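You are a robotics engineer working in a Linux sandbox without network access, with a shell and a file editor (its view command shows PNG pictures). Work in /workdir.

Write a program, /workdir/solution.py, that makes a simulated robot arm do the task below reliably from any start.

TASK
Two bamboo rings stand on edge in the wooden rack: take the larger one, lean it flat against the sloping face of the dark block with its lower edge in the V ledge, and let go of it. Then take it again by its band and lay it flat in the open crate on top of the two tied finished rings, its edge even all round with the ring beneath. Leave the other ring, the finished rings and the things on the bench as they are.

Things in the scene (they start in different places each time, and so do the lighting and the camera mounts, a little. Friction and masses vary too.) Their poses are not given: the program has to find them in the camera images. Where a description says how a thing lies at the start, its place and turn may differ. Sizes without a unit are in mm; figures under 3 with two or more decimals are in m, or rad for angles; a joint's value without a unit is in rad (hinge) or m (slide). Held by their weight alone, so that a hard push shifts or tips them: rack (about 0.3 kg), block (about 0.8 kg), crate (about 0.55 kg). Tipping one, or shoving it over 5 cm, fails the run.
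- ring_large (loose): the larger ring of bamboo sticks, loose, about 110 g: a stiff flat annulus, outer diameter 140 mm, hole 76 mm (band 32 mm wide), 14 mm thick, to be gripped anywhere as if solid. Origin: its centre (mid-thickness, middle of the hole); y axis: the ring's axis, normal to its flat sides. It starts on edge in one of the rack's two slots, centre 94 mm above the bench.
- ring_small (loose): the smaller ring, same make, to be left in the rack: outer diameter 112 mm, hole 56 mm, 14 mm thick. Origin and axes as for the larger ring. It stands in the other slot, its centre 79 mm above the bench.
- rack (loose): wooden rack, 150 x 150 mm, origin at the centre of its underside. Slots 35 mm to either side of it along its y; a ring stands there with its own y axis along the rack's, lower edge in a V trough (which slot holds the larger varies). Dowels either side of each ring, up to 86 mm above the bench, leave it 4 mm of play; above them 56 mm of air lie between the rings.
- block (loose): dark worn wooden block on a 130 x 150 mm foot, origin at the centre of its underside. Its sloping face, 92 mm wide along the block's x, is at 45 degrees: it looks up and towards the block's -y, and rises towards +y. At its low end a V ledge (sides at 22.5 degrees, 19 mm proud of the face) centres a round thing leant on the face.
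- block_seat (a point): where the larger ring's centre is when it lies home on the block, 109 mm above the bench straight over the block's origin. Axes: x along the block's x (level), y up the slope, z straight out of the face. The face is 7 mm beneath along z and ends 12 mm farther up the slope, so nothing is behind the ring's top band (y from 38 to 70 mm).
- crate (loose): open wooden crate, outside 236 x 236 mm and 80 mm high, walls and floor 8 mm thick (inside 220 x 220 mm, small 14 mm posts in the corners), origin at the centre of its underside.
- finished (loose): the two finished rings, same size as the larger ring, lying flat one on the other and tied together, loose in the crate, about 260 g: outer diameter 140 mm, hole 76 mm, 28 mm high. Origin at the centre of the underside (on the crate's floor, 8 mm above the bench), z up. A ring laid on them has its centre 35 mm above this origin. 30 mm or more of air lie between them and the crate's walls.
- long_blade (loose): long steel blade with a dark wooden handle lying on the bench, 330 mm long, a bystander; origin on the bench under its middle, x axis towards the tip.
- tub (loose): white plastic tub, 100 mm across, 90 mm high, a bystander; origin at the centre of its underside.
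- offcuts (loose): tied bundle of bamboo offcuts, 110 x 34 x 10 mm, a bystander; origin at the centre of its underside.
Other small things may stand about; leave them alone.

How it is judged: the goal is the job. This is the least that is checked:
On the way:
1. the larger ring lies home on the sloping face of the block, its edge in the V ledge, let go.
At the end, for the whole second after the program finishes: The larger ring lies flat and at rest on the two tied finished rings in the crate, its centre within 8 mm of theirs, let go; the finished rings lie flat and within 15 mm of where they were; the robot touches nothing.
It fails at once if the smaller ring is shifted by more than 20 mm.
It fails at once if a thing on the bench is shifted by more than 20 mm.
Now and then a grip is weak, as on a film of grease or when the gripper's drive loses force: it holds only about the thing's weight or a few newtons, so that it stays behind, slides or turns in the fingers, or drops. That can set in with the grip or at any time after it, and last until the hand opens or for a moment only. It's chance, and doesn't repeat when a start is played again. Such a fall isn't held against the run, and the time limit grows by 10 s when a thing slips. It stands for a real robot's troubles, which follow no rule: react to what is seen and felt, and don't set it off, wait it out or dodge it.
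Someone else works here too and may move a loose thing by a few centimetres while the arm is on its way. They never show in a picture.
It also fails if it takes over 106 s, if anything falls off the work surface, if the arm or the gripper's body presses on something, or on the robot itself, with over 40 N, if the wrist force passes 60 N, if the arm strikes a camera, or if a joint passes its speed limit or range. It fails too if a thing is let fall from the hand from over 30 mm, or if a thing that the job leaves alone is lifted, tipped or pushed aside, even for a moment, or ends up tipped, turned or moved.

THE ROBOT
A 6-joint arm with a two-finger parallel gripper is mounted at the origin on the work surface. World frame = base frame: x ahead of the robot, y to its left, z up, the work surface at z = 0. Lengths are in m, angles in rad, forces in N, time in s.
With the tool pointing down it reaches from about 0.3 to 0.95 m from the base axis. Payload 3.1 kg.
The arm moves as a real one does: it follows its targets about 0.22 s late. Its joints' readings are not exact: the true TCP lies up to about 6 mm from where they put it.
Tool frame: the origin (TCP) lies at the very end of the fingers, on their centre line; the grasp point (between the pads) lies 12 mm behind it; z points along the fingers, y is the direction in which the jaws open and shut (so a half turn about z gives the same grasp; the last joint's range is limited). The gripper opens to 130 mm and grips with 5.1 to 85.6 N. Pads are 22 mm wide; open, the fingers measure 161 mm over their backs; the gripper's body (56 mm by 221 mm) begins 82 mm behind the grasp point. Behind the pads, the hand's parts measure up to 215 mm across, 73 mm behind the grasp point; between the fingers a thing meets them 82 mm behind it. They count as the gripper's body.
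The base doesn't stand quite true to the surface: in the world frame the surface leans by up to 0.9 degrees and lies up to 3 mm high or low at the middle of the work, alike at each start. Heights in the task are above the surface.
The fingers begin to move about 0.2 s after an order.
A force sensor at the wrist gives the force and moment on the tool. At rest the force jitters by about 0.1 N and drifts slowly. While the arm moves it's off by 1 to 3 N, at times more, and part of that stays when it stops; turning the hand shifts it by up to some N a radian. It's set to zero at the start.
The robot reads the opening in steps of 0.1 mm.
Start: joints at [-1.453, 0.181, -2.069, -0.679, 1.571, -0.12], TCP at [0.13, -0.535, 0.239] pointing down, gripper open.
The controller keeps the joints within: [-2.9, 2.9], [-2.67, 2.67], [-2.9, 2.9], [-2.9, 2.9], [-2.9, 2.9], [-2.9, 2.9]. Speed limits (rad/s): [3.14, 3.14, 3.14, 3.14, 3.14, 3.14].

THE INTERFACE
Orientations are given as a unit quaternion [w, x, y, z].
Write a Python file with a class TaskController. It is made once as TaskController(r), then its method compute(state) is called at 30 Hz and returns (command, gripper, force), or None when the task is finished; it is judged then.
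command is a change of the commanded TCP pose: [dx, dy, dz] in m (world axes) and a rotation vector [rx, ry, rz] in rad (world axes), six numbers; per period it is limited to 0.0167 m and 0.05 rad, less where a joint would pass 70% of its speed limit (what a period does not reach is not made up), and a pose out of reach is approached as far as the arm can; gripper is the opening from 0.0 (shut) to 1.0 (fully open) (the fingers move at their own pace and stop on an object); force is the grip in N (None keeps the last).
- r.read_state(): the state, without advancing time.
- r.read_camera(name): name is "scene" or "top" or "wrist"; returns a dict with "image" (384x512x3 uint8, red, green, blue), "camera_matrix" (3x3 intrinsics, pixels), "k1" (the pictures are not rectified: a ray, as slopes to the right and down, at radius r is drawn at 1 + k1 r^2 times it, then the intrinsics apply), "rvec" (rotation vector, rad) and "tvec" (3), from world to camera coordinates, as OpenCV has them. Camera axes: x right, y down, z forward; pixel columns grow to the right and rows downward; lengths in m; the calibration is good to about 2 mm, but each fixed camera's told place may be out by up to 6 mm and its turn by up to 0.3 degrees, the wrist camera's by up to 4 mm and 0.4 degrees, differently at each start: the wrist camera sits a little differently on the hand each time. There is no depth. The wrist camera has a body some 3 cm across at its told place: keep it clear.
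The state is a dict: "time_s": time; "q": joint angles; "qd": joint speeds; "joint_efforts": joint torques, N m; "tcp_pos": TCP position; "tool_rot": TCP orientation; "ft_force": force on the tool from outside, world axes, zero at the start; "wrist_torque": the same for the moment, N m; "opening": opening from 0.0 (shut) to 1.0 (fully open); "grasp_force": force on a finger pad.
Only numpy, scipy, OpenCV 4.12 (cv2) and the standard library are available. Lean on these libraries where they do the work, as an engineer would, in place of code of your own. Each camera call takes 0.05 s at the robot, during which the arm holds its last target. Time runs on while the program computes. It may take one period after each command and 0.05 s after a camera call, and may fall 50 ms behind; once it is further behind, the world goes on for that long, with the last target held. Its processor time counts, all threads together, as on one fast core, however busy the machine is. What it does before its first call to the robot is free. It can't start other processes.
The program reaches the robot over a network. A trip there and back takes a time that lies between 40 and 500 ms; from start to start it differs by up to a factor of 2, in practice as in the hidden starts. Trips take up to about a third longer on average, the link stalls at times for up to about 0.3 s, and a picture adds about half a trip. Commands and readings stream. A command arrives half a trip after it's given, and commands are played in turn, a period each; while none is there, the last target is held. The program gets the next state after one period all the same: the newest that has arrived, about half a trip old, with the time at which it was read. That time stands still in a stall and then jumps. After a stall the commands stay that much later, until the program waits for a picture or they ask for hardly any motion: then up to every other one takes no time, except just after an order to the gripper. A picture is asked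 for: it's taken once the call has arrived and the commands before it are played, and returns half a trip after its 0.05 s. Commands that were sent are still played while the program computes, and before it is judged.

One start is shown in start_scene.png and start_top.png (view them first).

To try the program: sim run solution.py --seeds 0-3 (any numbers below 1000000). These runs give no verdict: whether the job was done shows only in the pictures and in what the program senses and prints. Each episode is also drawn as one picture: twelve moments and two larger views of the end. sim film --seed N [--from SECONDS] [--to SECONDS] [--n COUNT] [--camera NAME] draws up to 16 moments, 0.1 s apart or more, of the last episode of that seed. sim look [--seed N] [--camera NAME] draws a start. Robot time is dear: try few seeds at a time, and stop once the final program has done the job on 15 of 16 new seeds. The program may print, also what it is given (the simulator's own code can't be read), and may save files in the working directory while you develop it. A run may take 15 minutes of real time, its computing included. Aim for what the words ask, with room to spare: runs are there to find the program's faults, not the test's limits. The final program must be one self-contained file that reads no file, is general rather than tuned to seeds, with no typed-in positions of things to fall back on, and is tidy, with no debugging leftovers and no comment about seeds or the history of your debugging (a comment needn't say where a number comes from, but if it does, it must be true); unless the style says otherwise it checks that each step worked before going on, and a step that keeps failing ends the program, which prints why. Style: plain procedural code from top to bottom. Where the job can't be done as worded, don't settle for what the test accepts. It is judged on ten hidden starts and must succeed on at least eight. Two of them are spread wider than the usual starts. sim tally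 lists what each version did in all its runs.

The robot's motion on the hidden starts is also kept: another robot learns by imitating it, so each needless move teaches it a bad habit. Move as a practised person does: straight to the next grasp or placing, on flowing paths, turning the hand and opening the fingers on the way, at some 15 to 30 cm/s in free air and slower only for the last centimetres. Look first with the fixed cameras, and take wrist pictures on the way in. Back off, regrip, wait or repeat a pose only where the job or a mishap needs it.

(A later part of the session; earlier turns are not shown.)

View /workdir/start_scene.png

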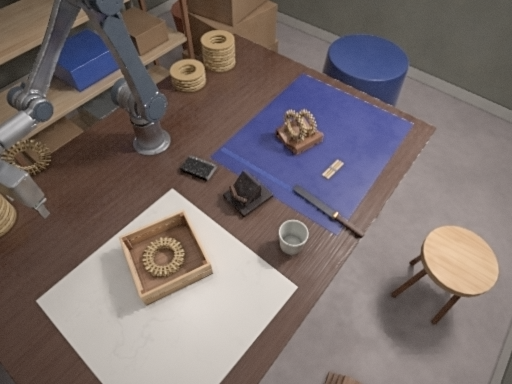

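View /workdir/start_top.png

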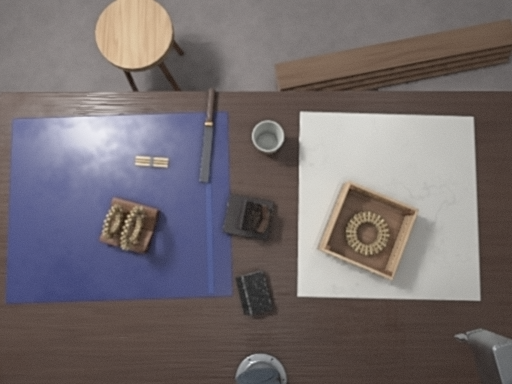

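```bash
cd /workdir && wc solution.py && sed -n 1,420p solution.py
```

```bash
cd /workdir && sed -n 421,800p solution.py
```

```bash
cd /workdir && sed -n 801,1400p solution.py
```

```text
 1266  7688 57880 solution.py
"""Take the larger bamboo ring from the rack, lean it on the block, regrip it and stack it.

Poses are 4x4 matrices, lengths are in m. A ring's pose has its z along the ring's axis.
The job itself is the generator `do_job` at the end: it yields one command per period.
"""
from itertools import product
from types import SimpleNamespace

import cv2
import numpy as np
from scipy.ndimage import convolve1d
from scipy.optimize import approx_fprime, least_squares
from scipy.spatial.transform import Rotation

cv2.setNumThreads(1)
MM = 0.001
DEG = np.pi / 180
UP = np.array([0.0, 0.0, 1.0])


class JobFailed(Exception):
    """A step cannot be done; the message says why."""


# ---------------------------------------------------------------- geometry

def pose(position=(0, 0, 0), turn=(0, 0, 0)):
    """Pose from a position and a rotation vector."""
    T = np.eye(4)
    T[:3, :3] = cv2.Rodrigues(np.asarray(turn, float))[0]
    T[:3, 3] = position
    return T


def inverse(T):
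    return np.linalg.inv(T)


def carry(T, points):
    """Points given in the frame T, in the frame that T is given in."""
    return points @ T[:3, :3].T + T[:3, 3]


def shifted(T, offset):
    return pose(offset) @ T


def unit(v):
    return v / (np.linalg.norm(v, axis=-1, keepdims=True) + 1e-12)


def turn_between(A, B):
    """Rotation vector, in world axes, that takes the orientation of A to that of B."""
    return Rotation.from_matrix(B[:3, :3] @ A[:3, :3].T).as_rotvec()


def distance(A, B):
    return np.linalg.norm(A[:3, 3] - B[:3, 3])


def ramp(x, low, high):
    return np.clip((x - low) / (high - low), 0, 1)


def spreads(*values):
    """How far a pose may be out: mm along its own axes, then degrees about them."""
    return np.array(values) * np.repeat([MM, DEG], 3)


def axis_angle(A, B):
    """Angle between the axes of two rings, either way round."""
    return np.arccos(min(1.0, abs(A[:3, 2] @ B[:3, 2])))


def circle(count):
    angle = np.arange(count) * 2 * np.pi / count
    return np.column_stack([np.cos(angle), np.sin(angle), np.zeros(count)])


def box(x, y, z, frame=np.eye(4)):
    """A box as (pose of its centre, half sizes), from its limits in mm."""
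    limits = np.array([x, y, z]) * MM
    return frame @ pose(limits.mean(axis=1)), np.ptp(limits, axis=1) / 2


def corners(solid):
    return carry(solid[0], np.array(list(product((-1, 1), repeat=3))) * solid[1])


def box_edges(boxes, bevel, spacing):
    """Points along the edges of boxes, each with its direction and its two faces' normals."""
    rows = []
    for T, half in boxes:
        for along, side_a, side_b in product(range(3), (-1, 1), (-1, 1)):
            a, b = (along + 1) % 3, (along + 2) % 3
            tangent, normal_a, normal_b = T[:3, along], side_a * T[:3, a], side_b * T[:3, b]
            middle = T[:3, 3] + normal_a * (half[a] - bevel) + normal_b * (half[b] - bevel)
            count = int(2 * half[along] / spacing)
            for step in (np.arange(count) - (count - 1) / 2) * spacing:
                rows.append([middle + step * tangent, tangent, normal_a, normal_b])
    return SimpleNamespace(boxes=boxes, bevel=bevel, edges=np.array(rows))


# ---------------------------------------------------------------- the things

# Rings as (outer radius, hole radius, half thickness).
LARGE = (70 * MM, 38 * MM, 7 * MM)
SMALL = (56 * MM, 28 * MM, 7 * MM)
STACK = (70 * MM, 38 * MM, 14 * MM)
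RAGGED = np.array([-2.5, 0.5, -0.7]) * MM   # the sticks' mean outline against those sizes
STICK_ENDS = 69 * MM                    # radius of the outline of a large ring seen edge-on
BAND = 54 * MM                          # radius of the middle of the larger ring's band
HOOPS = np.array([44.0, 56.0]) * MM     # radii of the two hoops on a face of a large ring
HOOP_HEIGHT = 6.5 * MM                  # of their tops, over the ring's centre

ONE_RING = [(np.eye(4), LARGE)]
ONE_STACK = [(np.eye(4), STACK)]

# The rack's frame is turned so that the larger ring is on its +y side.
LARGE_IN_RACK = pose((0, 35 * MM, 94 * MM), (90 * DEG, 0, 0))
SMALL_IN_RACK = pose((0, -35 * MM, 79 * MM), (90 * DEG, 0, 0))
RACK_RINGS = [(LARGE_IN_RACK, LARGE), (SMALL_IN_RACK, SMALL)]
HALF_TURN = pose(turn=(0, 0, np.pi))
TROUGH_SIDE = pose((0, 0, 18.2 * MM), (0, -22.5 * DEG, 0))
RACK = box_edges(
    [box((-75, 75), (-75, 75), (0, 7))]
    + [box((63, 74.5), (-75, 75), (7, 42), side) for side in (np.eye(4), HALF_TURN)]
    + [box((0, 68), (-75, 75), (-6, 0), side @ TROUGH_SIDE) for side in (np.eye(4), HALF_TURN)],
    bevel=0.0, spacing=6 * MM)
DOWELS = [box((x - 3, x + 3), (y - 3, y + 3), (0, 86)) for x in (-42, 42) for y in (-47, -23, 23, 47)]

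SEAT = pose((0, 0, 109 * MM), (45 * DEG, 0, 0))
BLOCK = box_edges(
    [box((-65, 65), (-75, 75), (0, 18.5)),
     box((-40.5, 40.5), (-10, 34), (18.5, 82)),
     box((-46, 46), (-88, 12), (-33, -7), SEAT),
     box((-29, 15), (-79, -70), (-7, 12), SEAT @ pose(turn=(0, 0, 22.5 * DEG))),
     box((-15, 29), (-79, -70), (-7, 12), SEAT @ pose(turn=(0, 0, -22.5 * DEG)))],
    bevel=2.5 * MM, spacing=6 * MM)

CRATE = box_edges(
    [box((110, 118), (-118, 118), (0, 80), pose(turn=(0, 0, k * 90 * DEG))) for k in range(4)],
    bevel=0.0, spacing=12 * MM)
STACK_HEIGHT = 22 * MM                  # of the finished rings' centre, over the bench
ON_STACK = pose((0, 0, 21 * MM))        # a ring laid on them, from their centre


# ---------------------------------------------------------------- the hand

JAW_SPAN = 130 * MM
PAD_DEPTH = 12 * MM                     # from the fingers' ends to the grasp point

# Lines on a finger that the wrist camera sees, in mm: tool x, outwards from the pad, tool z.
FINGER_LINES = np.array([
    [(10.5, 4.0, -1.4), (10.5, 10.5, -1.4)],
    [(10.5, 10.5, -2.0), (10.5, 10.3, -29.5)],
    [(10.5, 10.2, -29.5), (10.5, 17.8, -50.5)],
    [(10.5, 17.8, -51.0), (10.5, 15.6, -70.0)],
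    [(10.5, 3.0, -37.0), (10.5, 8.2, -52.0)],
    [(10.5, 8.5, -52.0), (10.5, 4.5, -75.0)],
    [(-10.5, 4.1, -41.0), (-10.5, 8.7, -56.5)]])


BODY = box((-28, 28), (-111, 111), (-150, -94))
BODY_IN_PICTURE = [box((-28, 28), (y, y + 40), (-150, -103)) for y in (-60, -20, 20)]


def finger_boxes(opening):
    """The fingers and their carriages, in the tool frame."""
    pad = opening / MM / 2
    parts = [((-11, 11), (0, 11), (-32, 0)), ((-11, 11), (2, 15), (-44, -32)),
             ((-11, 11), (4, 18), (-85, -44)), ((-22, 22), (4, 58), (-100, -85))]
    return [box(x, sorted(side * (pad + np.array(y))), z) for x, y, z in parts for side in (-1, 1)]


# ---------------------------------------------------------------- pictures

def camera_pose(shot):
    return inverse(pose(np.ravel(shot["tvec"]), np.ravel(shot["rvec"])))


def make_view(shot, camera):
    """A picture taken from the pose `camera`, ready for measuring."""
    rgb = cv2.GaussianBlur(shot["image"].astype(np.float32) / 255, (0, 0), 0.7)
    luma, red, blue = cv2.split(cv2.cvtColor(np.sqrt(rgb), cv2.COLOR_RGB2YCrCb))
    return SimpleNamespace(
        K=np.array(shot["camera_matrix"]), k1=shot["k1"], camera=camera, to_camera=inverse(camera),
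        eye=camera[:3, 3], tone=cv2.merge([luma, 3 * red, 3 * blue]),
        hsv=cv2.cvtColor(rgb, cv2.COLOR_RGB2HSV), free=np.ones(luma.shape, np.float32))


def project(view, points):
    x, y, z = view.to_camera[:3, :3] @ points.reshape(-1, 3).T + view.to_camera[:3, 3:]
    x, y = (x, y) / np.maximum(z, 0.01)
    gain = 1 + view.k1 * np.minimum(x * x + y * y, 1.5)
    pixels = [view.K[0, 0] * gain * x + view.K[0, 2], view.K[1, 1] * gain * y + view.K[1, 2]]
    return np.stack(pixels, axis=-1).reshape(points.shape[:-1] + (2,))


def point_at_height(view, pixel, height):
    slope = cv2.undistortPoints(np.float64([[pixel]]), view.K, np.array([view.k1, 0, 0, 0]))
    ray = view.camera[:3, :3] @ np.append(slope, 1)
    return view.eye + ray * (height - view.eye[2]) / ray[2]


def pixel_size(view, point):
    return carry(view.to_camera, point)[2] / view.K[0, 0]


def sample(image, pixels):
    """The image's values at any array of pixel positions; zero outside it."""
    grid = pixels.reshape(len(pixels), -1, 2).astype(np.float32)
    values = cv2.remap(image, grid, None, cv2.INTER_LINEAR)
    return values.reshape(pixels.shape[:-1] + image.shape[2:])


def fill_hull(image, pixels, value):
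    hull = cv2.convexHull(np.int32(np.clip(pixels, -2000, 4000) * 16))
    cv2.fillConvexPoly(image, hull, value, shift=4)


def hiding(view, mask, margin):
    """The view without the pixels of a mask, and without a margin round them."""
    grown = cv2.dilate(mask, np.ones((2 * margin + 1,) * 2, np.uint8))
    return SimpleNamespace(**{**vars(view), "free": view.free * (grown == 0)})


def hiding_boxes(view, frame, boxes):
    mask = np.zeros(view.free.shape, np.uint8)
    for solid in boxes:
        fill_hull(mask, project(view, carry(frame, corners(solid))), 255)
    return hiding(view, mask, 1)


def hiding_ring(view, ring, size=LARGE):
    return hiding(view, draw_rings(view, [(ring, size)], (0, 0), view.free.shape, 1), 4)


def bamboo(view, crate=None):
    """How much each pixel looks like bamboo: yellower than the woods, of which the crate's is nearest."""
    hue, saturation = view.hsv[..., 0], view.hsv[..., 1]
    least_hue = np.full(hue.shape, 29, np.float32)
    if crate is not None:
        walls = np.vstack([corners(wall) for wall in CRATE.boxes])
        fill_hull(least_hue, project(view, carry(crate, walls)), 33)
    return ramp(hue - least_hue, -1.5, 1.5) * (hue < 55) * ramp(saturation, 0.12, 0.22)


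# ---------------------------------------------------------------- fitting edges

def visible_edges(view, model, T):
    """Edge points and directions of a model at T that the camera can see, in the model's frame."""
    points, tangents, normal_a, normal_b = model.edges.transpose(1, 0, 2)
    eye = carry(inverse(T), view.eye)
    facing_a, facing_b = [((eye - points) * n).sum(axis=1)[:, None] for n in (normal_a, normal_b)]
    crease = (facing_a > 0) & (facing_b > 0)
    outline = abs(facing_b) * normal_a + abs(facing_a) * normal_b
    points = points + model.bevel * unit(np.where(crease, normal_a + normal_b, outline))
    seen = ((facing_a > 0) | (facing_b > 0))[:, 0]
    for frame, half in model.boxes:
        start = carry(inverse(frame), points + 2 * MM * unit(eye - points))
        ray = carry(inverse(frame), eye) - start + 1e-9
        core = half - 0.3 * model.bevel
        a, b = (-core - start) / ray, (core - start) / ray
        seen &= np.maximum(np.minimum(a, b).max(axis=1), 0) > np.maximum(a, b).min(axis=1)
    return points[seen], tangents[seen]


def image_directions(view, T, points, tangents):
    """Where edge points are drawn, and the edges' directions and normals there."""
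    pixels = project(view, carry(T, points))
    along = unit(project(view, carry(T, points + MM * tangents)) - pixels)
    return pixels, along, along[:, ::-1] * (1, -1)


def edge_field(view):
    """Per pixel: how clear an edge runs there, as a doubled-angle vector, and whether it is seen."""
    dx, dy = cv2.Sobel(view.tone, -1, 1, 0, scale=1 / 8), cv2.Sobel(view.tone, -1, 0, 1, scale=1 / 8)
    xx, xy, yy = [cv2.transform(a * b, np.ones((1, 3))) for a, b in ((dx, dx), (dx, dy), (dy, dy))]
    free = cv2.erode(view.free, np.ones((5, 5), np.uint8))
    scale = free / (xx + yy + 0.012 ** 2)
    return cv2.GaussianBlur(cv2.merge([(xx - yy) * scale, 2 * xy * scale, free]), (0, 0), 1.2)


def edge_score(view, field, T, points, tangents, offsets):
    """How well edges agree with the picture (up to 1) for each shift of the thing."""
    nx, ny = image_directions(view, T, points, tangents)[2].T
    found = sample(field, project(view, carry(T, points) + offsets[:, None]))
    agreement = found[..., 0] @ (nx * nx - ny * ny) + found[..., 1] @ (2 * nx * ny)
    return agreement / (found[..., 2].sum(axis=1) + 0.2 * len(points))


def shift_grid(span, step):
    steps = np.arange(-round(span / step), round(span / step) + 1) * step
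    return np.array([(x, y, 0) for x in steps for y in steps])


def search_edges(view, field, model, guess, span, step, turns):
    """Best (score, pose) of a model among shifts and turns on the bench about a guess."""
    offsets, found = shift_grid(span, step), []
    for turn in turns:
        T = guess @ pose(turn=turn * UP)
        points, tangents = visible_edges(view, model, T)
        score = edge_score(view, field, T, points[::2], tangents[::2], offsets)
        found.append((score.max(), shifted(T, offsets[score.argmax()])))
    return max(found, key=lambda item: item[0])


def match_edges(view, T, points, tangents, reach):
    """For each edge point, the clearest edge within `reach` pixels: (pixel, normal, weight, in view)."""
    pixels, along, normals = image_directions(view, T, points, tangents)
    steps = np.arange(-reach - 1, reach + 1.1, 0.5)
    line = pixels[:, None] + steps[:, None] * normals[:, None]
    profile = sum(sample(view.tone, line + k * along[:, None]) for k in (-2, 0, 2)) / 3
    slope = np.linalg.norm(profile[:, 2:] - profile[:, :-2], axis=-1)
    before, middle, after = slope[:, :-2], slope[:, 1:-1], slope[:, 2:]
    peaks = middle * ((middle >= before) & (middle > after))
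    best = (np.sqrt(peaks) * np.exp(-(steps[2:-2] / reach) ** 2)).argmax(axis=1)
    a, b, c, peak = [v[np.arange(len(best)), best] for v in (before, middle, after, peaks)]
    offset = steps[2:-2][best] + np.clip(0.25 * (c - a) / (abs(2 * b - a - c) + 1e-9), -0.5, 0.5)
    in_view = sample(view.free, line).min(axis=1) > 0.99
    return pixels + offset[:, None] * normals, normals, ramp(peak, 0.004, 0.025) * in_view, in_view


def fit_lines(view, guess, spread, match, reaches):
    """Fit a pose to lines in the picture; returns it and the share of the points that agree.

    `spread` is how far the guess may be out along and about its own axes, and `match(T, reach)`
    gives the model's points, the pixels, normals and weights found for them, and which are in view.
    """
    x = np.zeros(6)
    tolerance = max(1.2, 0.6 * MM / pixel_size(view, guess[:3, 3]))

    def posed(x):
        return guess @ pose(*np.split(x * spread, 2))

    def errors(x):
        return ((project(view, carry(posed(x), points)) - pixels) * normals).sum(axis=1)

    for reach in reaches:
        points, pixels, normals, weight, in_view = match(posed(x), reach)
        trust = weight / (1 + (2 * errors(x) / reach) ** 2) ** 2
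        gain = np.sqrt(trust * 100 / (trust.sum() + 10))
        x = least_squares(lambda x: np.append(gain * errors(x), x), x, method="lm", max_nfev=3).x
    return posed(x), (weight * (abs(errors(x)) < tolerance)).sum() / (in_view.sum() + 3)


def fit_boxes(view, model, guess, spread, reaches=(5, 4, 3, 2, 2)):
    points, tangents = visible_edges(view, model, guess)
    return fit_lines(view, guess, spread,
                     lambda T, reach: (points, *match_edges(view, T, points, tangents, reach)), reaches)


def finger_edges(opening):
    lines = np.concatenate([(FINGER_LINES * MM + (0, opening / 2, 0)) * (1, side, 1) for side in (-1, 1)])
    points = np.linspace(lines[:, 0], lines[:, 1], 10, axis=1)[:, 1:-1]
    return points.reshape(-1, 3), np.repeat(unit(lines[:, 1] - lines[:, 0]), 8, axis=0)


def fit_fingers(view, tool, opening):
    """Where the hand appears to be in a wrist picture, and how well it fits."""
    points, tangents = finger_edges(opening)
    steps = np.arange(-5, 5.1, 1.0) * MM
    offsets = np.array(list(product(steps, steps, steps[1::2]))) @ tool[:3, :3].T
    score = edge_score(view, edge_field(view), tool, points, tangents, offsets)
    guess = shifted(tool, offsets[score.argmax()])
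    return fit_lines(view, guess, spreads(5, 5, 5, 0.1, 0.1, 0.1),
                     lambda T, reach: (points, *match_edges(view, T, points, tangents, reach)), (4, 3, 2, 2))


# ---------------------------------------------------------------- fitting rings

RIM = circle(36)
CLEAR_HOOPS = 0.6                       # share of the hoops that must fit for a ring to count as seen


def draw_rings(view, rings, corner, shape, zoom):
    """The rings' silhouette in a window of the picture, magnified by `zoom`."""
    canvas = np.zeros(shape, np.uint8)
    for T, (outer, inner, half) in rings:
        rims = np.array([RIM * radius + UP * z for radius in (outer, inner) for z in (-half, half)])
        rims = (project(view, carry(T, rims)) - corner + 0.5) * zoom - 0.5
        disc, near, far = np.zeros((3, *shape), np.uint8)
        fill_hull(disc, rims[:2].reshape(-1, 2), 255)
        fill_hull(near, rims[2], 255)
        fill_hull(far, rims[3], 255)
        canvas |= disc & ~(near & far)
    return canvas


def ring_window(view, colour, centre, radius, others=()):
    """The bamboo seen round a point, in cells of about 3 mm, and what other rings account for."""
    size = pixel_size(view, centre)
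    cell = max(1, round(3 * MM / size))
    middle, limit = project(view, centre), np.array(colour.shape[::-1])
    low = np.clip(middle - radius / size, 0, limit - 8 * cell).astype(int)
    cells = np.maximum((np.minimum(middle + radius / size, limit) - low) // cell, 8).astype(int)
    crop = np.s_[low[1]:low[1] + cells[1] * cell, low[0]:low[0] + cells[0] * cell]
    brush = cv2.getStructuringElement(cv2.MORPH_ELLIPSE, (2 * round(4 * MM / size) + 1,) * 2)
    gaps_closed = cv2.morphologyEx((colour * view.free)[crop], cv2.MORPH_CLOSE, brush)
    seen, free = [cv2.resize(v, cells, interpolation=cv2.INTER_AREA) for v in (gaps_closed, view.free[crop])]
    window = SimpleNamespace(view=view, corner=low, cell=cell, seen=seen, free=np.float32(free > 0.99))
    window.others = ring_cover(window, others)
    return window


def ring_cover(window, rings, zoom=4):
    rows, columns = window.seen.shape
    rings = [(T, size + RAGGED) for T, size in rings]
    drawn = draw_rings(window.view, rings, window.corner, (rows * zoom, columns * zoom), zoom / window.cell)
    return cv2.resize(drawn, (columns, rows), interpolation=cv2.INTER_AREA) * np.float32(1 / 255)


def placed(T, parts):
    return [(T @ local, size) for local, size in parts]


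def bamboo_gain(window):
    """What it is worth to cover each cell with a ring."""
    return window.free * (1 - window.others) * (2 * window.seen - 0.9)
```

```text


def cover_gain(window, rings):
    return (bamboo_gain(window) * ring_cover(window, rings, 2)).sum()


def unexplained_bamboo(window):
    return np.maximum(bamboo_gain(window), 0).sum()


def search_rings(window, rings, guesses, span):
    """(Score, pose) for each guess after the level shift that covers the most bamboo, best first."""
    view, gain, found = window.view, bamboo_gain(window), []
    for T in guesses:
        centre = (T @ rings[0][0])[:3, 3]
        reach = max(1, round(span / pixel_size(view, centre) / window.cell))
        padded = cv2.copyMakeBorder(gain, *[reach] * 4, cv2.BORDER_CONSTANT, value=0)
        scores = cv2.matchTemplate(padded, ring_cover(window, placed(T, rings), 2), cv2.TM_CCORR)
        _, score, _, best = cv2.minMaxLoc(scores)
        pixel = project(view, centre) + (np.array(best) - reach) * window.cell
        found.append((score, shifted(T, point_at_height(view, pixel, centre[2]) - centre)))
    return sorted(found, key=lambda item: -item[0])


def fit_outline(window, rings, guess, spread):
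    """Fit rings' silhouette to the bamboo seen; returns the pose and how much of it is bamboo."""
    loose = np.flatnonzero(spread)

    def posed(x):
        change = np.zeros(6)
        change[loose] = x * spread[loose]
        return guess @ pose(*np.split(change, 2))

    def residual(x):
        drawn = np.maximum(ring_cover(window, placed(posed(x), rings)), window.others)
        return np.append(2 * cv2.GaussianBlur(window.free * (drawn - window.seen), (5, 5), 1.0), x)

    steps = spreads(1.5, 1.5, 1.5, 1.5, 1.5, 1.5)[loose] / spread[loose]
    x = least_squares(residual, np.zeros(len(loose)), max_nfev=6, method="lm", xtol=0.01,
                      jac=lambda x: approx_fprime(x - steps / 2, residual, steps)).x
    cover = window.free * ring_cover(window, placed(posed(x), rings))
    return posed(x), (cover * window.seen).sum() / (cover.sum() + 10)


def hoop_face(view, T):
    return UP * HOOP_HEIGHT * np.sign(carry(inverse(T), view.eye)[2])


def search_hoops(view, T, span):
    """The shift of a ring in its own plane that puts its hoops on the brightest ridges."""
    radii = HOOPS[:, None] + np.array([-3, 0, 3]) * MM
    points = circle(60)[:, None, None] * radii[..., None] + hoop_face(view, T)
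    offsets = shift_grid(span, 1.5 * MM)
    pixels = project(view, carry(T, points) + (offsets @ T[:3, :3].T)[:, None, None, None])
    light, free = sample(view.tone[..., 0], pixels), sample(view.free, pixels).min(axis=-1)
    ridge = np.clip(light[..., 1] - (light[..., 0] + light[..., 2]) / 2, -0.08, 0.08)
    return T @ pose(offsets[(ridge * free).sum(axis=(1, 2)).argmax()])


def match_hoops(view, T, reach):
    """The hoops on the ring's face towards the camera, found as bright ridges sector by sector."""
    rays = circle(26 * 8).reshape(26, 8, 3)
    middles = unit(rays.mean(axis=1))
    face = hoop_face(view, T)
    steps = np.arange(-12, 13) * 0.5 * MM
    radii = HOOPS[:, None] + steps
    pixels = project(view, carry(T, rays[:, None, None] * radii[..., None, None] + face))
    light = np.sort(sample(view.tone, pixels)[..., 0], axis=-1)[..., :5].mean(axis=-1)
    ridge = light[..., 5:-5] - (light[..., :-10] + light[..., 10:]) / 2
    near = np.exp(-(steps[5:-5] / (reach * 1.5 * MM)) ** 2)
    strength = np.maximum(ridge * near - 0.5 * (ridge * near).max(axis=-1, keepdims=True), 0)
    found = HOOPS + (strength * steps[5:-5]).sum(axis=-1) / (strength.sum(axis=-1) + 1e-9)
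    in_view = (sample(view.free, pixels)[:, :, 6:-6].min(axis=(2, 3)) > 0.99).ravel()
    points, seen = [(middles[:, None] * r[..., None] + face).reshape(-1, 3) for r in (HOOPS, found)]
    seen, _, normals = image_directions(view, T, seen, np.cross(UP, unit(points - face)))
    return points, seen, normals, ramp(ridge.max(axis=-1).ravel(), 0.005, 0.03) * in_view, in_view


def fit_hoops(view, guess, spread, span=6 * MM):
    return fit_lines(view, search_hoops(view, guess, span), spread,
                     lambda T, reach: match_hoops(view, T, reach), (6, 4, 3, 2, 2))


# ---------------------------------------------------------------- finding the things

def peaks(view, feature, width, height, count):
    """Places within the arm's reach where a feature is densest over `width`, densest first."""
    size = max(3, round(width / pixel_size(view, point_at_height(view, view.K[:2, 2], height))))
    rays = circle(72)
    rays = rays[rays[:, 0] > 0.25]
    rays = rays[np.argsort(rays[:, 1])]
    border = np.vstack([0.25 * rays, 0.97 * rays[::-1]]) + height * UP
    in_reach = cv2.fillPoly(np.zeros(feature.shape, np.uint8), [np.int32(project(view, border))], 1)
    density = cv2.GaussianBlur(np.float32(feature), (0, 0), size / 3) * in_reach
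    found = []
    for _ in range(count):
        pixel = cv2.minMaxLoc(density)[3]
        found.append(point_at_height(view, pixel, height))
        cv2.circle(density, pixel, size, 0, -1)
    return found


def on_bench(point, turn=0.0):
    return pose((point[0], point[1], 0), turn * UP)


def find_crate(top, field):
    """The crate and the finished rings in it: a yellow annulus with four walls round it."""
    yellow = ramp(top.hsv[..., 0], 27, 37) * (top.hsv[..., 0] < 55) * ramp(top.hsv[..., 1], 0.12, 0.22)
    found = []
    for point in peaks(top, yellow, 140 * MM, STACK_HEIGHT, 3):
        score, crate = search_edges(top, field, CRATE, on_bench(point), 45 * MM, 3 * MM,
                                    np.arange(-45, 45, 5) * DEG)
        found.append((score, crate))
    crate, quality = fit_boxes(top, CRATE, max(found, key=lambda item: item[0])[1],
                               spreads(5, 5, 1, 0.1, 0.1, 3), (2, 2))
    stack = pose(crate[:3, 3] + STACK_HEIGHT * UP)
    window = ring_window(top, bamboo(top, crate), stack[:3, 3], 105 * MM)
    stack = search_rings(window, ONE_STACK, [stack], 25 * MM)[0][1]
    stack, filled = fit_outline(window, ONE_STACK, stack, spreads(5, 5, 0, 0, 0, 0))
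    if quality < 0.3 or filled < 0.4:
        raise JobFailed("the crate with the finished rings is not in the top picture")
    return crate, stack


def without_rings(view, rack):
    for T, size in placed(rack, RACK_RINGS):
        view = hiding_ring(view, T, size)
    return view


def find_rack(top, crate):
    """The rack, from the two rings standing in it."""
    top = hiding_boxes(top, crate, [box((-122, 122), (-122, 122), (0, 82))])
    colour, found = bamboo(top) * top.free, []
    for point in peaks(top, colour, 140 * MM, 90 * MM, 2):
        window = ring_window(top, colour, point, 130 * MM)
        guesses = [on_bench(point, turn) for turn in np.arange(0, 360, 10) * DEG]
        found.append((*search_rings(window, RACK_RINGS, guesses, 45 * MM)[0], window))
    _, rack, window = max(found, key=lambda item: item[0])
    rack, filled = fit_outline(window, RACK_RINGS, rack, spreads(8, 8, 0, 0, 0, 8))
    if filled < 0.3:
        raise JobFailed("the rack with its two rings is not in the top picture")
    return rack


def find_block(top, field, scene):
    """The block: the dark grey patch whose edges fit its shape in both fixed pictures."""
    dark = ramp(-top.hsv[..., 1], -0.32, -0.18) * ramp(-top.hsv[..., 2], -0.55, -0.35)
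    scene_field, found = edge_field(scene), []
    for point in peaks(top, dark, 120 * MM, 40 * MM, 3):
        for turn in np.arange(0, 360, 7.5) * DEG:
            score, block = search_edges(top, field, BLOCK, on_bench(point, turn), 32 * MM, 4 * MM, [0])
            found.append((score, block))
    found = sorted(found, key=lambda item: -item[0])[:12]
    scores = [score + search_edges(scene, scene_field, BLOCK, block, 20 * MM, 4 * MM, [0])[0]
              for score, block in found]
    if max(scores) < 0.25:
        raise JobFailed("the block is not in the fixed pictures")
    block = found[np.argmax(scores)][1]
    return fit_boxes(top, BLOCK, block, spreads(4, 4, 1, 0.1, 0.1, 3), (2, 2))[0]


def find_things(top, scene):
    field = edge_field(top)
    crate, stack = find_crate(top, field)
    rack = find_rack(top, crate)
    return SimpleNamespace(crate=crate, stack=stack, rack=rack, ring=rack @ LARGE_IN_RACK,
                           block=find_block(top, field, scene))


def see_boxes(view, model, guess, span, turns):
    """A wooden thing standing on the bench, near a guess; returns its pose and how well it fits."""
    guess = on_bench(guess[:3, 3], np.arctan2(guess[1, 0], guess[0, 0]))
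    start = search_edges(view, edge_field(view), model, guess, span, 3 * MM, turns * DEG)[1]
    sight = unit(start[:3, 3] - view.eye) * (1, 1, 0)
    fits = [fit_boxes(view, model, shifted(start, nudge * MM * sight), spreads(6, 6, 0.15, 0.1, 0.1, 4))
            for nudge in (-3, 0, 3)]
    level = max(fits, key=lambda fit: fit[1])[0]
    return fit_boxes(view, model, level, spreads(2, 2, 0.6, 0.1, 0.1, 1), (2, 2))


def see_rack(view, world):
    """Update the rack and the larger ring in it from a wrist picture; True if both are there."""
    window = ring_window(view, bamboo(view, world.crate), world.rack[:3, 3] + 90 * MM * UP, 190 * MM)
    guesses = [world.rack @ pose(turn=(side + turn) * DEG * UP)
               for side in (0, 180) for turn in range(-20, 21, 5)]
    rack = search_rings(window, RACK_RINGS, guesses, 60 * MM)[0][1]
    rack = fit_outline(window, RACK_RINGS, rack, spreads(6, 6, 0, 0, 0, 5))[0]
    rack, quality = see_boxes(without_rings(view, rack), RACK, rack, 9 * MM, np.array([-3, 0, 3]))
    rack = max(rack, rack @ HALF_TURN, key=lambda T: cover_gain(window, placed(T, RACK_RINGS)))
    window.others = ring_cover(window, [(rack @ SMALL_IN_RACK, SMALL)])
    ring, filled = fit_outline(window, ONE_RING, rack @ LARGE_IN_RACK, spreads(0, 0, 1, 1, 0, 0))
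    if quality < 0.42 or filled < 0.75:
        return False
    world.rack, world.ring = rack, ring
    return True


def see_block(view, world):
    """Update the block from a wrist picture in which the ring is hidden; True if it is there."""
    block, quality = see_boxes(view, BLOCK, world.block, 12 * MM, np.arange(-4, 5, 2))
    showing = sample(view.free, project(view, carry(block, BLOCK.edges[:, :1]))).mean()
    if quality < 0.62 or showing < 0.5:
        moved, moved_quality = see_boxes(view, BLOCK, world.block, 60 * MM, np.arange(-18, 19, 3))
        if moved_quality > quality + 0.06:
            block, quality = moved, moved_quality
    if quality < 0.53:
        return False
    world.block = block
    return True


def see_stack(view, world):
    """Update the finished rings and their crate from a wrist picture; True if they are there."""
    window = ring_window(view, bamboo(view, world.crate), world.stack[:3, 3], 150 * MM)
    stack = search_rings(window, ONE_STACK, [world.stack], 60 * MM)[0][1]
    stack = fit_outline(window, ONE_STACK, stack, spreads(5, 5, 0, 0, 0, 0))[0]
    upper = pose((0, 0, 7 * MM))
    ring, quality = fit_hoops(view, stack @ upper, spreads(4, 4, 1.5, 0.3, 0.3, 0), 4.5 * MM)
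    if quality < CLEAR_HOOPS:
        return False
    move_stack(world, ring @ inverse(upper))
    return True


def move_stack(world, stack):
    world.crate, world.stack = shifted(world.crate, stack[:3, 3] - world.stack[:3, 3]), stack


def other_rings(world):
    return [(world.rack @ SMALL_IN_RACK, SMALL), (world.stack, STACK)]


def is_another_ring(world, ring):
    """Whether a pose found for the larger ring lies inside one of the other rings."""
    return np.median(ring_gaps(carry(ring, RIM * BAND), other_rings(world))) < 1 * MM


def faces_camera(view, ring):
    return abs(unit(view.eye - ring[:3, 3]) @ ring[:3, 2]) > 0.45


def above_bench(view, ring):
    """A ring that seems to dip into the bench is nearer to the camera than that."""
    dip = -carry(ring, RIM * LARGE[0])[:, 2].min() + LARGE[2] * abs(ring[2, 2])
    towards_camera = view.eye - ring[:3, 3]
    return shifted(ring, towards_camera * max(dip, 0) / towards_camera[2])


def ring_fits(window, guesses):
    """(Merit, pose) for each guess at the larger ring that fits; hoops that fit add to the merit."""
    view, found = window.view, []
    for guess in guesses:
        close = pixel_size(view, guess[:3, 3]) < 1.5 * MM
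        ring, filled = fit_outline(window, ONE_RING, guess, spreads(*[20 if close else 5] * 3, 15, 15, 0))
        ring, quality = above_bench(view, ring), 0.0
        if close and faces_camera(view, ring):
            exact, quality = fit_hoops(view, ring, spreads(4, 4, 8, 5, 5, 0))
            ring = exact if quality > CLEAR_HOOPS else ring
        explained = cover_gain(window, [(ring, LARGE)]) / (unexplained_bamboo(window) + 50)
        if quality > CLEAR_HOOPS:
            found.append((explained + quality, ring))
        elif filled > 0.6 and explained > 0.3:
            found.append((explained, ring))
    return found


def find_fallen_ring(view, world):
    """The larger ring in any attitude, anywhere in a picture; None if it is not to be seen."""
    colour = bamboo(view, world.crate)
    unexplained = colour * view.free * (draw_rings(view, other_rings(world), (0, 0), colour.shape, 1) == 0)
    tilts = [(tilt * DEG, ray) for tilt, count in ((0, 1), (20, 8), (40, 12), (58, 16), (75, 18), (90, 18))
             for ray in circle(count)]
    found = []
    for point in peaks(view, unexplained, 140 * MM, 40 * MM, 2):
        window = ring_window(view, colour, point, 170 * MM, other_rings(world))
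        if unexplained_bamboo(window) < 30:
            continue
        guesses = [pose((*point[:2], base + LARGE[0] * np.sin(tilt) + LARGE[2]), tilt * ray)
                   for tilt, ray in tilts for base in (0, 45 * MM)]
        starts = []
        for _, ring in search_rings(window, ONE_RING, guesses, 70 * MM):
            if len(starts) < 5 and all(axis_angle(ring, other) > 15 * DEG for other in starts):
                starts.append(ring)
        found += ring_fits(window, starts)
    if pixel_size(view, world.stack[:3, 3]) < 1.5 * MM:
        ring, quality = fit_hoops(view, world.stack @ ON_STACK, spreads(4, 4, 4, 3, 3, 0), 30 * MM)
        found += [(0.5 + quality, ring)] * int(quality > CLEAR_HOOPS)
    found = [item for item in found if not is_another_ring(world, item[1])]
    return max(found, key=lambda item: item[0])[1] if found else None


def lies_at(ring, place, length, angle):
    return distance(ring, place) < length and axis_angle(ring, place) < angle


def see_ring(view, world):
    """Update the larger ring, lying free, from a wrist picture; True if it is there."""
    if lies_at(world.ring, world.rack @ LARGE_IN_RACK, 30 * MM, 30 * DEG):
        if see_rack(view, world):
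            return True
    elif faces_camera(view, world.ring):
        ring, quality = fit_hoops(view, world.ring, spreads(4, 4, 6, 3, 3, 0), 12 * MM)
        if quality > CLEAR_HOOPS and not is_another_ring(world, ring):
            world.ring = ring
            return True
    ring = find_fallen_ring(view, world)
    if ring is not None:
        world.ring = ring
    return ring is not None


def is_across_band(grip):
    return abs(grip[2, 2]) > abs(grip[1, 2])


def see_band_grip(view, world, grip):
    """The ring's pose in the hand, held across its band; None if it cannot be made out."""
    ring, quality = fit_hoops(view, view.tool @ grip, spreads(3, 3, 3, 3, 3, 0))
    if quality > 0.8:
        return inverse(view.tool) @ ring
    window = ring_window(view, bamboo(view, world.crate), ring[:3, 3], 150 * MM)
    pivot = pose((0, 0, -PAD_DEPTH / 2))
    drooped = [view.tool @ pivot @ pose(turn=(droop * DEG, roll * DEG, 0)) @ inverse(pivot) @ grip
               for droop in range(-60, 61, 6) for roll in (-8, 0, 8)]
    drooped.sort(key=lambda T: -cover_gain(window, [(T, LARGE)]))
    fits = [fit_hoops(view, T, spreads(5, 5, 5, 6, 6, 0)) for T in [ring] + drooped[:6]]
    ring, quality = max(fits, key=lambda fit: fit[1])
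    if quality < CLEAR_HOOPS:
        ring, quality = fit_outline(window, ONE_RING, drooped[0], spreads(8, 8, 8, 10, 10, 0))
    return inverse(view.tool) @ ring if quality > CLEAR_HOOPS else None


def see_side_grip(view):
    """The ring's pose in the hand, held by its sides and seen edge-on; None if it is not there.

    Yellow wood behind the ring can lengthen it in the picture, so it counts as having slid only
    if it is missing at one of its ends.
    """
    eye = carry(inverse(view.tool), view.eye)[[0, 2]]
    angles = np.arange(-42, 10, 0.15) * DEG
    rays = eye + 0.2 * np.column_stack([np.sin(angles), np.cos(angles)])
    strip = np.stack([np.insert(rays, 1, y * MM, axis=1) for y in (-4, -2, 2, 4)], axis=1)
    pixels = project(view, carry(view.tool, strip))
    in_view = sample(view.free, pixels).min(axis=1) > 0.99
    covered = angles[in_view & (convolve1d(sample(bamboo(view), pixels).mean(axis=1), np.ones(5) / 5) > 0.5)]
    if len(covered) < 100:
        return None

    def ends(centre):
        towards = centre - eye
        return np.arctan2(*towards) + np.array([-1, 1]) * np.arcsin(STICK_ENDS / np.linalg.norm(towards))

    gripped, found = BY_SIDES[[0, 2], 3], covered[[0, -1]]
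    is_end = (found - angles[in_view][[0, -1]]) * (1, -1) > 0.5 * DEG
    if (is_end * (found - ends(gripped)) * (1, -1)).max() < 0.9 * DEG:
        return BY_SIDES
    x, z = least_squares(lambda c: np.append(is_end * (ends(c) - found) / (0.3 * DEG), (c - gripped) / (15 * MM)),
                         gripped, x_scale=MM).x
    return pose((x, 0, z), (90 * DEG, 0, 0))


# ---------------------------------------------------------------- planning

GRIP_FORCE = 30.0
OPEN = 54 * MM                          # opening for taking the ring
TRAVEL_SPEED, NEAR_SPEED, LAST_SPEED, TURN_SPEED = 0.28, 0.13, 0.035, 1.1
TALLEST_BYSTANDER = 90 * MM
PERIOD = 1 / 30

# Grips, as the ring's pose in the tool frame. By its flat sides the hand is pitched a little,
# so that the wrist camera sees both ends of the ring. Across the band the fingers stop 2 mm
# short of the far side, so that the ring can be laid on another.
PITCH = 18 * DEG
BY_SIDES = pose((BAND * np.sin(PITCH), 0, BAND * np.cos(PITCH) - PAD_DEPTH), (90 * DEG, 0, 0))
ACROSS_BAND = [pose((0, side * 53.3 * MM, -5 * MM)) for side in (1, -1)]
ASLANT_BAND = [pose((0, side * 53.3 * MM, -4 * MM), (0, lean * DEG, 0)) for side in (1, -1) for lean in (12, -12)]
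```

```text
def box_gaps(points, boxes):
    """Signed distance of each point from the nearest of some boxes."""
    beyond = np.array([abs((points - T[:3, 3]) @ T[:3, :3]) - half for T, half in boxes])
    outside = np.sqrt(np.einsum("...i,...i", *[np.maximum(beyond, 0)] * 2))
    inside = np.maximum(np.maximum(beyond[..., 0], beyond[..., 1]), beyond[..., 2])
    return (outside + np.minimum(inside, 0)).min(axis=0)


def ring_gaps(points, rings):
    """Signed distance of each point from the nearest of some rings."""
    gaps = []
    for T, (outer, inner, half) in rings:
        x, y, z = np.moveaxis(carry(inverse(T), points), -1, 0)
        a, b = abs(np.hypot(x, y) - (outer + inner) / 2) - (outer - inner) / 2, abs(z) - half
        gaps.append(np.hypot(np.maximum(a, 0), np.maximum(b, 0)) + np.minimum(np.maximum(a, b), 0))
    return np.min(gaps, axis=0)


def gaps(world, points, rings=()):
    """Distance of each point from the bench and the things on it; far ones count as 30 mm."""
    gap = np.minimum(points[..., 2], 30 * MM)
    for T, boxes in ((world.block, BLOCK.boxes), (world.crate, CRATE.boxes), (world.rack, RACK.boxes + DOWELS)):
        near = (np.linalg.norm(points - T[:3, 3], axis=-1) < 0.21) & (points[..., 2] < 0.16)
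        gap[near] = np.minimum(gap[near], box_gaps(points[near], placed(T, boxes)))
    return np.minimum(gap, ring_gaps(points, other_rings(world) + list(rings)))


def hand_points(opening):
    """Points on the parts of the hand that could touch something."""
    boxes = finger_boxes(opening) + [BODY]
    points = np.vstack([box_edges(boxes, 0, 11 * MM).edges[:, 0], *map(corners, boxes),
                        np.linspace((0, -111, -94), (0, 111, -94), 20) * MM])
    return points[points[:, 2] > -120 * MM]


def within_reach(tool):
    """Whether the arm can hold a tool pose away from its limits and singularities."""
    wrist = tool[:3, 3] - 0.2446 * tool[:3, 2]
    heading = np.arctan2(wrist[1], wrist[0]) - np.arcsin(min(1.0, 0.0659 / np.hypot(*wrist[:2])))
    sideways = np.array([-np.sin(heading), np.cos(heading), 0])
    last_link = np.cross(tool[:3, 2], sideways)
    stretch = np.linalg.norm(wrist - 0.19 * unit(last_link) - 0.0659 * sideways - 0.2408 * UP)
    roll = np.arccos(np.clip(unit(last_link) @ tool[:3, 0], -1, 1))
    return np.linalg.norm(last_link) > 0.35 and 0.18 < stretch < 0.79 and roll < 110 * DEG


def tool_poses(ring, grip, now):
    """(Cost, tool pose) for the ways in which a hand with this grip can be round a ring."""
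    spoke = carry(inverse(grip), -PAD_DEPTH * UP)
    for side in (ring, ring @ pose(turn=(np.pi, 0, 0))):
        top, present = side[2, :3], side[:3, :3].T @ (now @ grip)[:3, :3] @ (spoke * (1, 1, 0))
        start = np.arctan2(spoke[1], spoke[0])
        spins = np.arctan2(top[1], top[0]) + np.arange(0, 360, 10) * DEG
        for spin in np.append(spins, np.arctan2(present[1], present[0])):
            tool = side @ pose(turn=(spin - start) * UP) @ inverse(grip)
            if tool[2, 2] < -np.cos(62 * DEG) and within_reach(tool):
                below_top = np.hypot(*top[:2]) - top[:2] @ (np.cos(spin), np.sin(spin))
                turn = np.arccos(np.clip((np.sum(tool[:3, :3] * now[:3, :3]) - 1) / 2, -1, 1))
                yield 0.5 * turn + 4 * below_top, tool


def grip_width(grip):
    return LARGE[0] - LARGE[1] if is_across_band(grip) else 2 * LARGE[2]


def fingertip_sweep(opening, width):
    """Points through which the fingers' ends close, with 4 mm to spare at the sides."""
    across = np.linspace(width / 2 + MM, opening / 2 + 15 * MM, 8)
    return np.array(list(product(np.linspace(-15, 15, 7) * MM, [*across, *-across], (0, -8 * MM))))


def choose_tool(world, ring, grips, now, opening, props=()):
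    """The easiest (tool pose, grip) for a ring at a pose that leaves the hand room, or None."""
    points = np.vstack([hand_points(opening), fingertip_sweep(opening, grip_width(grips[0]))])
    room = np.clip(-0.25 * points[:, 2], 0, 14 * MM)
    options = [(cost, tool, grip) for grip in grips for cost, tool in tool_poses(ring, grip, now)]
    best, least = None, np.inf
    for cost, tool, grip in sorted(options, key=lambda item: item[0]):
        if cost > least:
            break
        swept = np.array([carry(tool @ pose((0, 0, -back * MM)), points) for back in (0, 20, 45)])
        gap = np.minimum(gaps(world, swept), box_gaps(swept, props) if props else np.inf)
        cost += (0.2 * max(0.0, (room - gap).max()) + 1.0 * max(0.0, -gap.min())) / MM
        if cost < least and (gap - 0.5 * room).min() > -3 * MM:
            best, least = (tool, grip), cost
    return best


def smooth_path(poses, speeds, ease):
    """One pose per period through waypoints, with corners, start and stop rounded over `ease` s."""
    nodes = np.array([[*T[:3, 3], *turn_between(poses[0], T)] for T in poses])
    legs = np.linalg.norm(np.diff(nodes, axis=0).reshape(-1, 2, 3), axis=-1)
    times = np.append(0, np.cumsum(np.maximum(legs[:, 0] / speeds, legs[:, 1] / TURN_SPEED) + 1e-6))
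    half = round(ease / 2 / PERIOD)
    clock = np.arange(1 - half, times[-1] / PERIOD + half + 1) * PERIOD
    track = np.column_stack([np.interp(clock, times, column) for column in nodes.T])
    window = np.hanning(2 * half + 3)[1:-1]
    track = convolve1d(track, window / window.sum(), axis=0, mode="nearest")
    path = np.tile(np.eye(4), (len(track), 1, 1))
    path[:, :3, :3] = Rotation.from_rotvec(track[:, 3:]).as_matrix() @ poses[0][:3, :3]
    path[:, :3, 3] = track[:, :3]
    return path


def plan_travel(world, start, way_out, goal, way_in, opening, grip):
    """A low arc from start to goal that keeps the hand, and the ring if held, clear of everything."""
    points, loose = hand_points(opening), []
    if grip is not None:
        rims = [RIM * radius + UP * z for radius in LARGE[:2] for z in (-LARGE[2], LARGE[2])]
        points = np.vstack([points, carry(grip, np.vstack(rims))])
    elif world.ring is not None:
        loose = [(world.ring, LARGE)]
    out, back = shifted(start, way_out), shifted(goal, way_in)
    lifts = np.zeros(2)
    if np.linalg.norm((goal - start)[:2, 3]) > 0.1:
        lowest = np.array([carry(T, points)[:, 2].min() for T in (out, back)])
        lifts = np.maximum(TALLEST_BYSTANDER + 20 * MM - lowest, 0)
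    at_goal = gaps(world, carry(goal, points), loose).min()
    for _ in range(12):
        route = [start, out, shifted(out, lifts[0] * UP), shifted(back, lifts[1] * UP), goal]
        path = smooth_path(route, np.array([0.6, 0.8, 1, 0.7]) * TRAVEL_SPEED, 0.55)
        checked = path[::3]
        gone = np.linalg.norm(checked[:, :3, 3] - start[:3, 3], axis=1)
        needed = np.minimum(0.3 * (gone - 45 * MM), min(22 * MM, at_goal - 2 * MM))
        short = needed - gaps(world, np.array([carry(T, points) for T in checked]), loose).min(axis=1)
        if short.max() <= 0:
            break
        lifts[int(short.argmax() > 0.6 * len(short))] += 15 * MM
    return path


def hover_for_grasp(tool):
    return tool @ pose((0, 0, -58 * MM))


# ---------------------------------------------------------------- moving

def tool_pose(state):
    return pose(state["tcp_pos"], Rotation.from_quat(state["tool_rot"], scalar_first=True).as_rotvec())


def step(arm, target):
    command = np.append(target[:3, 3] - arm.target[:3, 3], turn_between(arm.target, target))
    arm.target = target
    arm.state = yield command, arm.opening / JAW_SPAN, GRIP_FORCE


def hold(arm, seconds):
    for _ in range(round(seconds / PERIOD)):
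        yield from step(arm, arm.target)


def come_to_rest(arm):
    """Let the arm catch up with its target, and count further moves from where it reads."""
    arm.state = arm.robot.read_state()
    for _ in range(30):
        if abs(arm.state["qd"]).max() < 0.02:
            break
        yield from step(arm, arm.target)
    arm.target = tool_pose(arm.state)


def has_dropped(arm):
    return arm.grip is not None and arm.state["opening"] * JAW_SPAN < 9 * MM


def run_path(arm, path):
    for target in path:
        yield from step(arm, target)


def give_way(arm, offset):
    """Take back the commands that the arm has not yet caught up with, and a little more."""
    yield from run_path(arm, smooth_path([arm.target, shifted(tool_pose(arm.state), offset)], 0.4, 0.0))
    yield from hold(arm, 0.6)


def follow(arm, path, closing_in):
    """Follow a path; stop early, and return False, if the ring slips or the hand meets something."""
    before = arm.state
    for index, target in enumerate(path):
        push = arm.state["ft_force"] - before["ft_force"]
        shrunk = (before["opening"] - arm.state["opening"]) * JAW_SPAN
        if np.linalg.norm(push) > (8.0 if closing_in else 20.0):
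            print(f"Met something with {np.linalg.norm(push):.0f} N; giving way.")
            yield from give_way(arm, 3 * MM * unit(push))
            return False
        if has_dropped(arm) or (arm.grip is not None and shrunk > (2.5 if closing_in else 5) * MM):
            arm.slipped_at = tool_pose(arm.state) @ arm.grip
            if closing_in:
                yield from give_way(arm, 12 * MM * UP)
            else:
                yield from run_path(arm, smooth_path([arm.target, path[index:index + 4][-1]], TRAVEL_SPEED, 0.2)[2:])
            return False
        yield from step(arm, target)
    return True


def travel(arm, world, goal, way_in):
    """Leave by the way that the last step left open, and come to the goal from `way_in`."""
    path = plan_travel(world, arm.target, arm.way_out, goal, way_in, arm.opening, arm.grip)
    arm.way_out = np.zeros(3)
    return (yield from follow(arm, path, False))


def close_in(arm, goal, direction, lined_up):
    """Move to a goal along a line, on that line from `lined_up` before it, slowly at the very end."""
    yield from come_to_rest(arm)
    offset = arm.target[:3, 3] - goal[:3, 3]
    ahead = offset @ direction
    if np.linalg.norm(offset - ahead * direction) > 8 * MM:
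        lined_up = max(lined_up, 0.85 * ahead)
    route = [arm.target] + [shifted(goal, back * direction) for back in (lined_up, 13 * MM, 0)]
    path = smooth_path(route, np.array([NEAR_SPEED, NEAR_SPEED, LAST_SPEED]), 0.35)
    arrived = yield from follow(arm, path, True)
    return arrived or (not has_dropped(arm) and distance(arm.target, goal) < 7 * MM)


def fixed_view(arm, name):
    shot = arm.robot.read_camera(name)
    return make_view(shot, camera_pose(shot))


def calibrate_wrist_camera(arm):
    """Find how the wrist camera really sits on the hand, from where the fingers appear."""
    shot = arm.robot.read_camera("wrist")
    state = arm.robot.read_state()
    arm.told_mount = inverse(tool_pose(state)) @ camera_pose(shot)
    hand, quality = fit_fingers(make_view(shot, arm.told_mount), np.eye(4), state["opening"] * JAW_SPAN)
    arm.mount = inverse(hand) @ arm.told_mount if quality > 0.5 else arm.told_mount


def wrist_view(arm):
    shot = arm.robot.read_camera("wrist")
    arm.state = arm.robot.read_state()
    tool = camera_pose(shot) @ inverse(arm.told_mount)
    view = make_view(shot, tool @ arm.mount)
    view.tool = tool
    return hiding_boxes(view, tool, finger_boxes(arm.state["opening"] * JAW_SPAN) + BODY_IN_PICTURE)


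# ---------------------------------------------------------------- the job

def likely_prop(world):
    """A ring that lies aslant, not on the block, leans on something at its high side."""
    axis = world.ring[:3, 2] * np.sign(world.ring[2, 2])
    if not 0.2 < axis[2] < 0.995 or lies_at(world.ring, world.block @ SEAT, 60 * MM, 25 * DEG):
        return []
    high_side = world.ring[:3, 3] + LARGE[0] * unit(UP - axis[2] * axis)
    return [box((0, 80), (-35, 35), (0, 90), on_bench(high_side, np.arctan2(-axis[1], -axis[0])))]


def plan_grasp(arm, world):
    """(Tool pose, grip, opening): across the band if possible, else by the sides, else None."""
    def cost_on_block(grip):
        return min([cost for cost, _ in tool_poses(world.block @ SEAT, grip, arm.target)], default=np.inf)

    choices = [ACROSS_BAND, ASLANT_BAND, [BY_SIDES]]
    if not world.has_leant:
        choices.insert(0, [min(ACROSS_BAND, key=cost_on_block)])
    for props, grips, opening in product((likely_prop(world), []), choices, (OPEN, 44 * MM)):
        choice = choose_tool(world, world.ring, grips, arm.target, opening, props)
        if choice:
            return (*choice, opening)
    return None


def pointing_down(point):
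    """A tool pose over a point, with the wrist camera on the side away from the arm's base."""
    return pose(point, np.arctan2(point[1], point[0]) * UP) @ pose(turn=(np.pi, 0, 0))


def search_for_ring(arm, world, near):
    """Look down on where the ring was lost; failing that, clear the top camera's view."""
    world.ring = None
    heading = np.arctan2(near[1], near[0])
    aside = np.copysign(1.15, heading)
    for place, camera in ((near[:2], "wrist"), (0.5 * np.array([np.cos(aside), np.sin(aside)]), "top")):
        yield from travel(arm, world, pointing_down((*place, 0.27)), np.zeros(3))
        view = wrist_view(arm) if camera == "wrist" else fixed_view(arm, camera)
        world.ring = find_fallen_ring(view, world)
        if world.ring is not None:
            if camera == "wrist" and np.linalg.norm(world.block[:2, 3] - place) < 0.17:
                see_block(hiding_ring(view, world.ring), world)
            return
    raise JobFailed("the ring has fallen and is not to be seen")


def look_at_ring(arm, world):
    """Bring the open hand just short of the ring and measure it from there."""
    for _ in range(5):
        grasp = plan_grasp(arm, world)
        if grasp is None:
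            yield from search_for_ring(arm, world, world.ring[:3, 3])
            continue
        tool, _, arm.opening = grasp
        hover = hover_for_grasp(tool)
        far = distance(hover, arm.target) > 0.1 or axis_angle(hover, arm.target) > 20 * DEG
        if not (yield from travel(arm, world, hover, -25 * MM * far * tool[:3, 2])):
            continue
        expected, view = world.ring, wrist_view(arm)
        if not see_ring(view, world):
            yield from search_for_ring(arm, world, expected[:3, 3])
        elif lies_at(world.ring, expected, 55 * MM, 20 * DEG):
            return view
    raise JobFailed("the open hand cannot get close to the ring and measure it")


def is_home(view, world):
    """Whether the ring, just measured, lies home on the block."""
    if not lies_at(world.ring, world.block @ SEAT, 60 * MM, 25 * DEG):
        return False
    # The hand has turned since it saw the block, which alone makes some millimetres of difference.
    if not lies_at(world.ring, world.block @ SEAT, 6 * MM, 4 * DEG):
        see_block(hiding_ring(view, world.ring), world)
    return lies_at(world.ring, world.block @ SEAT, 6 * MM, 4 * DEG)


def is_stacked(view, world):
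    """Whether the ring, just measured, lies evenly on the finished rings, as far as they show."""
    if not lies_at(world.ring, world.stack @ ON_STACK, 60 * MM, 3 * DEG):
        return False
    window = ring_window(view, bamboo(view, world.crate), world.stack[:3, 3], 150 * MM, [(world.ring, LARGE)])
    stack = search_rings(window, ONE_STACK, [world.stack], 50 * MM)[0][1]
    stack = fit_outline(window, ONE_STACK, stack, spreads(5, 5, 0, 0, 0, 0))[0]
    if distance(stack, world.stack) > 6 * MM:
        move_stack(world, stack)
    off = (world.ring - stack @ ON_STACK)[:3, 3]
    return np.hypot(*off[:2]) < 5 * MM and abs(off[2]) < 5 * MM


def let_go(arm, opening):
    arm.opening, arm.grip = opening, None
    yield from hold(arm, 0.4)
    arm.way_out = -48 * MM * arm.target[:3, 2]


def take_ring(arm, world):
    """Close in on the ring and grip it; True if the fingers feel it."""
    grasp = plan_grasp(arm, world)
    if grasp is None:
        return False
    tool, grip, arm.opening = grasp
    if axis_angle(tool, arm.target) > 25 * DEG or distance(hover_for_grasp(tool), arm.target) > 60 * MM:
        return False
    lined_up = (20 if is_across_band(grip) else 34) * MM
    if not (yield from close_in(arm, tool, -tool[:3, 2], lined_up)):
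        arm.way_out = -30 * MM * tool[:3, 2]
        return False
    opened, arm.opening = arm.opening, 0.0
    width = grip_width(grip)
    for _ in range(60):
        yield from step(arm, arm.target)
        found = arm.state["opening"] * JAW_SPAN
        if abs(found - width) < 4 * MM and arm.state["grasp_force"] > 0.6 * GRIP_FORCE:
            arm.grip, arm.way_out = grip, (45 if is_across_band(grip) else 75) * MM * UP
            return True
        if found < width - 6 * MM:
            break
    print(f"No firm grip: {found / MM:.1f} mm, {arm.state['grasp_force']:.1f} N.")
    yield from let_go(arm, opened)
    return False


def plan_placing(arm, world):
    """Where the held ring goes next: (place, ring pose, tool pose, hover offset, opening after)."""
    seat = world.block @ SEAT
    # A ring held across its band hides the block from the wrist camera until it is farther off.
    hover = seat[:3, :3] @ ((0, 60, 65) if is_across_band(arm.grip) else (0, 25, 37)) * MM
    places = [("block", seat @ pose((0, 0.8 * MM, 1.2 * MM)), hover, OPEN)]
    if world.has_leant:
        places.insert(0, ("stack", shifted(world.stack @ ON_STACK, 1.2 * MM * UP), 80 * MM * UP, 43 * MM))
    for place, ring, hover, opening in places:
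        choice = choose_tool(world, ring, [arm.grip], arm.target, opening)
        if choice:
            return place, ring, choice[0], hover, opening
    raise JobFailed("there is no room for the hand to put the ring down")


def look_at_place(arm, world, place):
    """Measure the ring in the hand and the place it goes to; True if both were made out."""
    view = wrist_view(arm)
    if has_dropped(arm):
        return False
    grip = see_band_grip(view, world, arm.grip) if is_across_band(arm.grip) else see_side_grip(view)
    if grip is None:
        return False
    arm.grip = grip
    return (see_block if place == "block" else see_stack)(hiding_ring(view, view.tool @ grip), world)


def safe_to_let_go(arm, world):
    """A last look on the block, since a ring let go of beside the ledge would roll off."""
    seen = look_at_place(arm, world, "block")
    if has_dropped(arm) or not (seen or is_across_band(arm.grip)):
        return False
    return lies_at(arm.target @ arm.grip, world.block @ SEAT, 7 * MM, 8 * DEG)


def put_ring(arm, world):
    """Carry the ring to the block, or once it has leant there to the crate, and let go of it."""
    raised = 0.0
    for _ in range(5):
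        if has_dropped(arm):
            print("The ring has slipped from the fingers.")
            where = tool_pose(arm.state) @ arm.grip if arm.slipped_at is None else arm.slipped_at
            arm.opening, arm.grip, arm.slipped_at = OPEN, None, None
            if distance(where, world.ring) > 50 * MM:
                yield from search_for_ring(arm, world, where[:3, 3])
            return
        arm.slipped_at = None
        if is_across_band(arm.grip) and abs(arm.state["opening"] * JAW_SPAN - grip_width(BY_SIDES)) < 3 * MM:
            print("The ring has swung down and now hangs by its sides.")
            arm.grip, arm.way_out = BY_SIDES, 60 * MM * UP
        place, _, tool, hover, _ = plan_placing(arm, world)
        if not (yield from travel(arm, world, shifted(tool, hover + raised * UP), 30 * MM * UP)):
            continue
        if not look_at_place(arm, world, place):
            raised += 30 * MM
            continue
        next_place, ring, tool, hover, opening = plan_placing(arm, world)
        if next_place != place or axis_angle(tool, arm.target) > 25 * DEG:
            continue
        arrived = yield from close_in(arm, tool, unit(hover), 22 * MM)
        if arrived and (place == "stack" or safe_to_let_go(arm, world)):
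            world.ring = ring
            yield from let_go(arm, opening)
            return
        arm.way_out = 30 * MM * UP
    raise JobFailed("the ring cannot be put down")


def do_job(robot):
    state = yield
    arm = SimpleNamespace(robot=robot, state=state, target=tool_pose(state), way_out=np.zeros(3),
                          opening=JAW_SPAN, grip=None, slipped_at=None)
    world = find_things(fixed_view(arm, "top"), fixed_view(arm, "scene"))
    world.has_leant = False
    calibrate_wrist_camera(arm)
    for _ in range(10):
        view = yield from look_at_ring(arm, world)
        if not world.has_leant and is_home(view, world):
            world.has_leant = True
            print("The ring lies home on the block.")
        if world.has_leant and is_stacked(view, world):
            off = distance(world.ring, world.stack @ ON_STACK)
            print(f"The ring lies on the finished rings, {off / MM:.1f} mm off their centre.")
            return
        if (yield from take_ring(arm, world)):
            yield from put_ring(arm, world)
    raise JobFailed("the ring does not stay where it is put")


class TaskController:
    def __init__(self, r):
        self.job = do_job(r)
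        next(self.job)

    def compute(self, state):
        try:
            return self.job.send(state)
        except JobFailed as reason:
            print(f"Stopped: {reason}.")
        except StopIteration:
            pass
        return None
```

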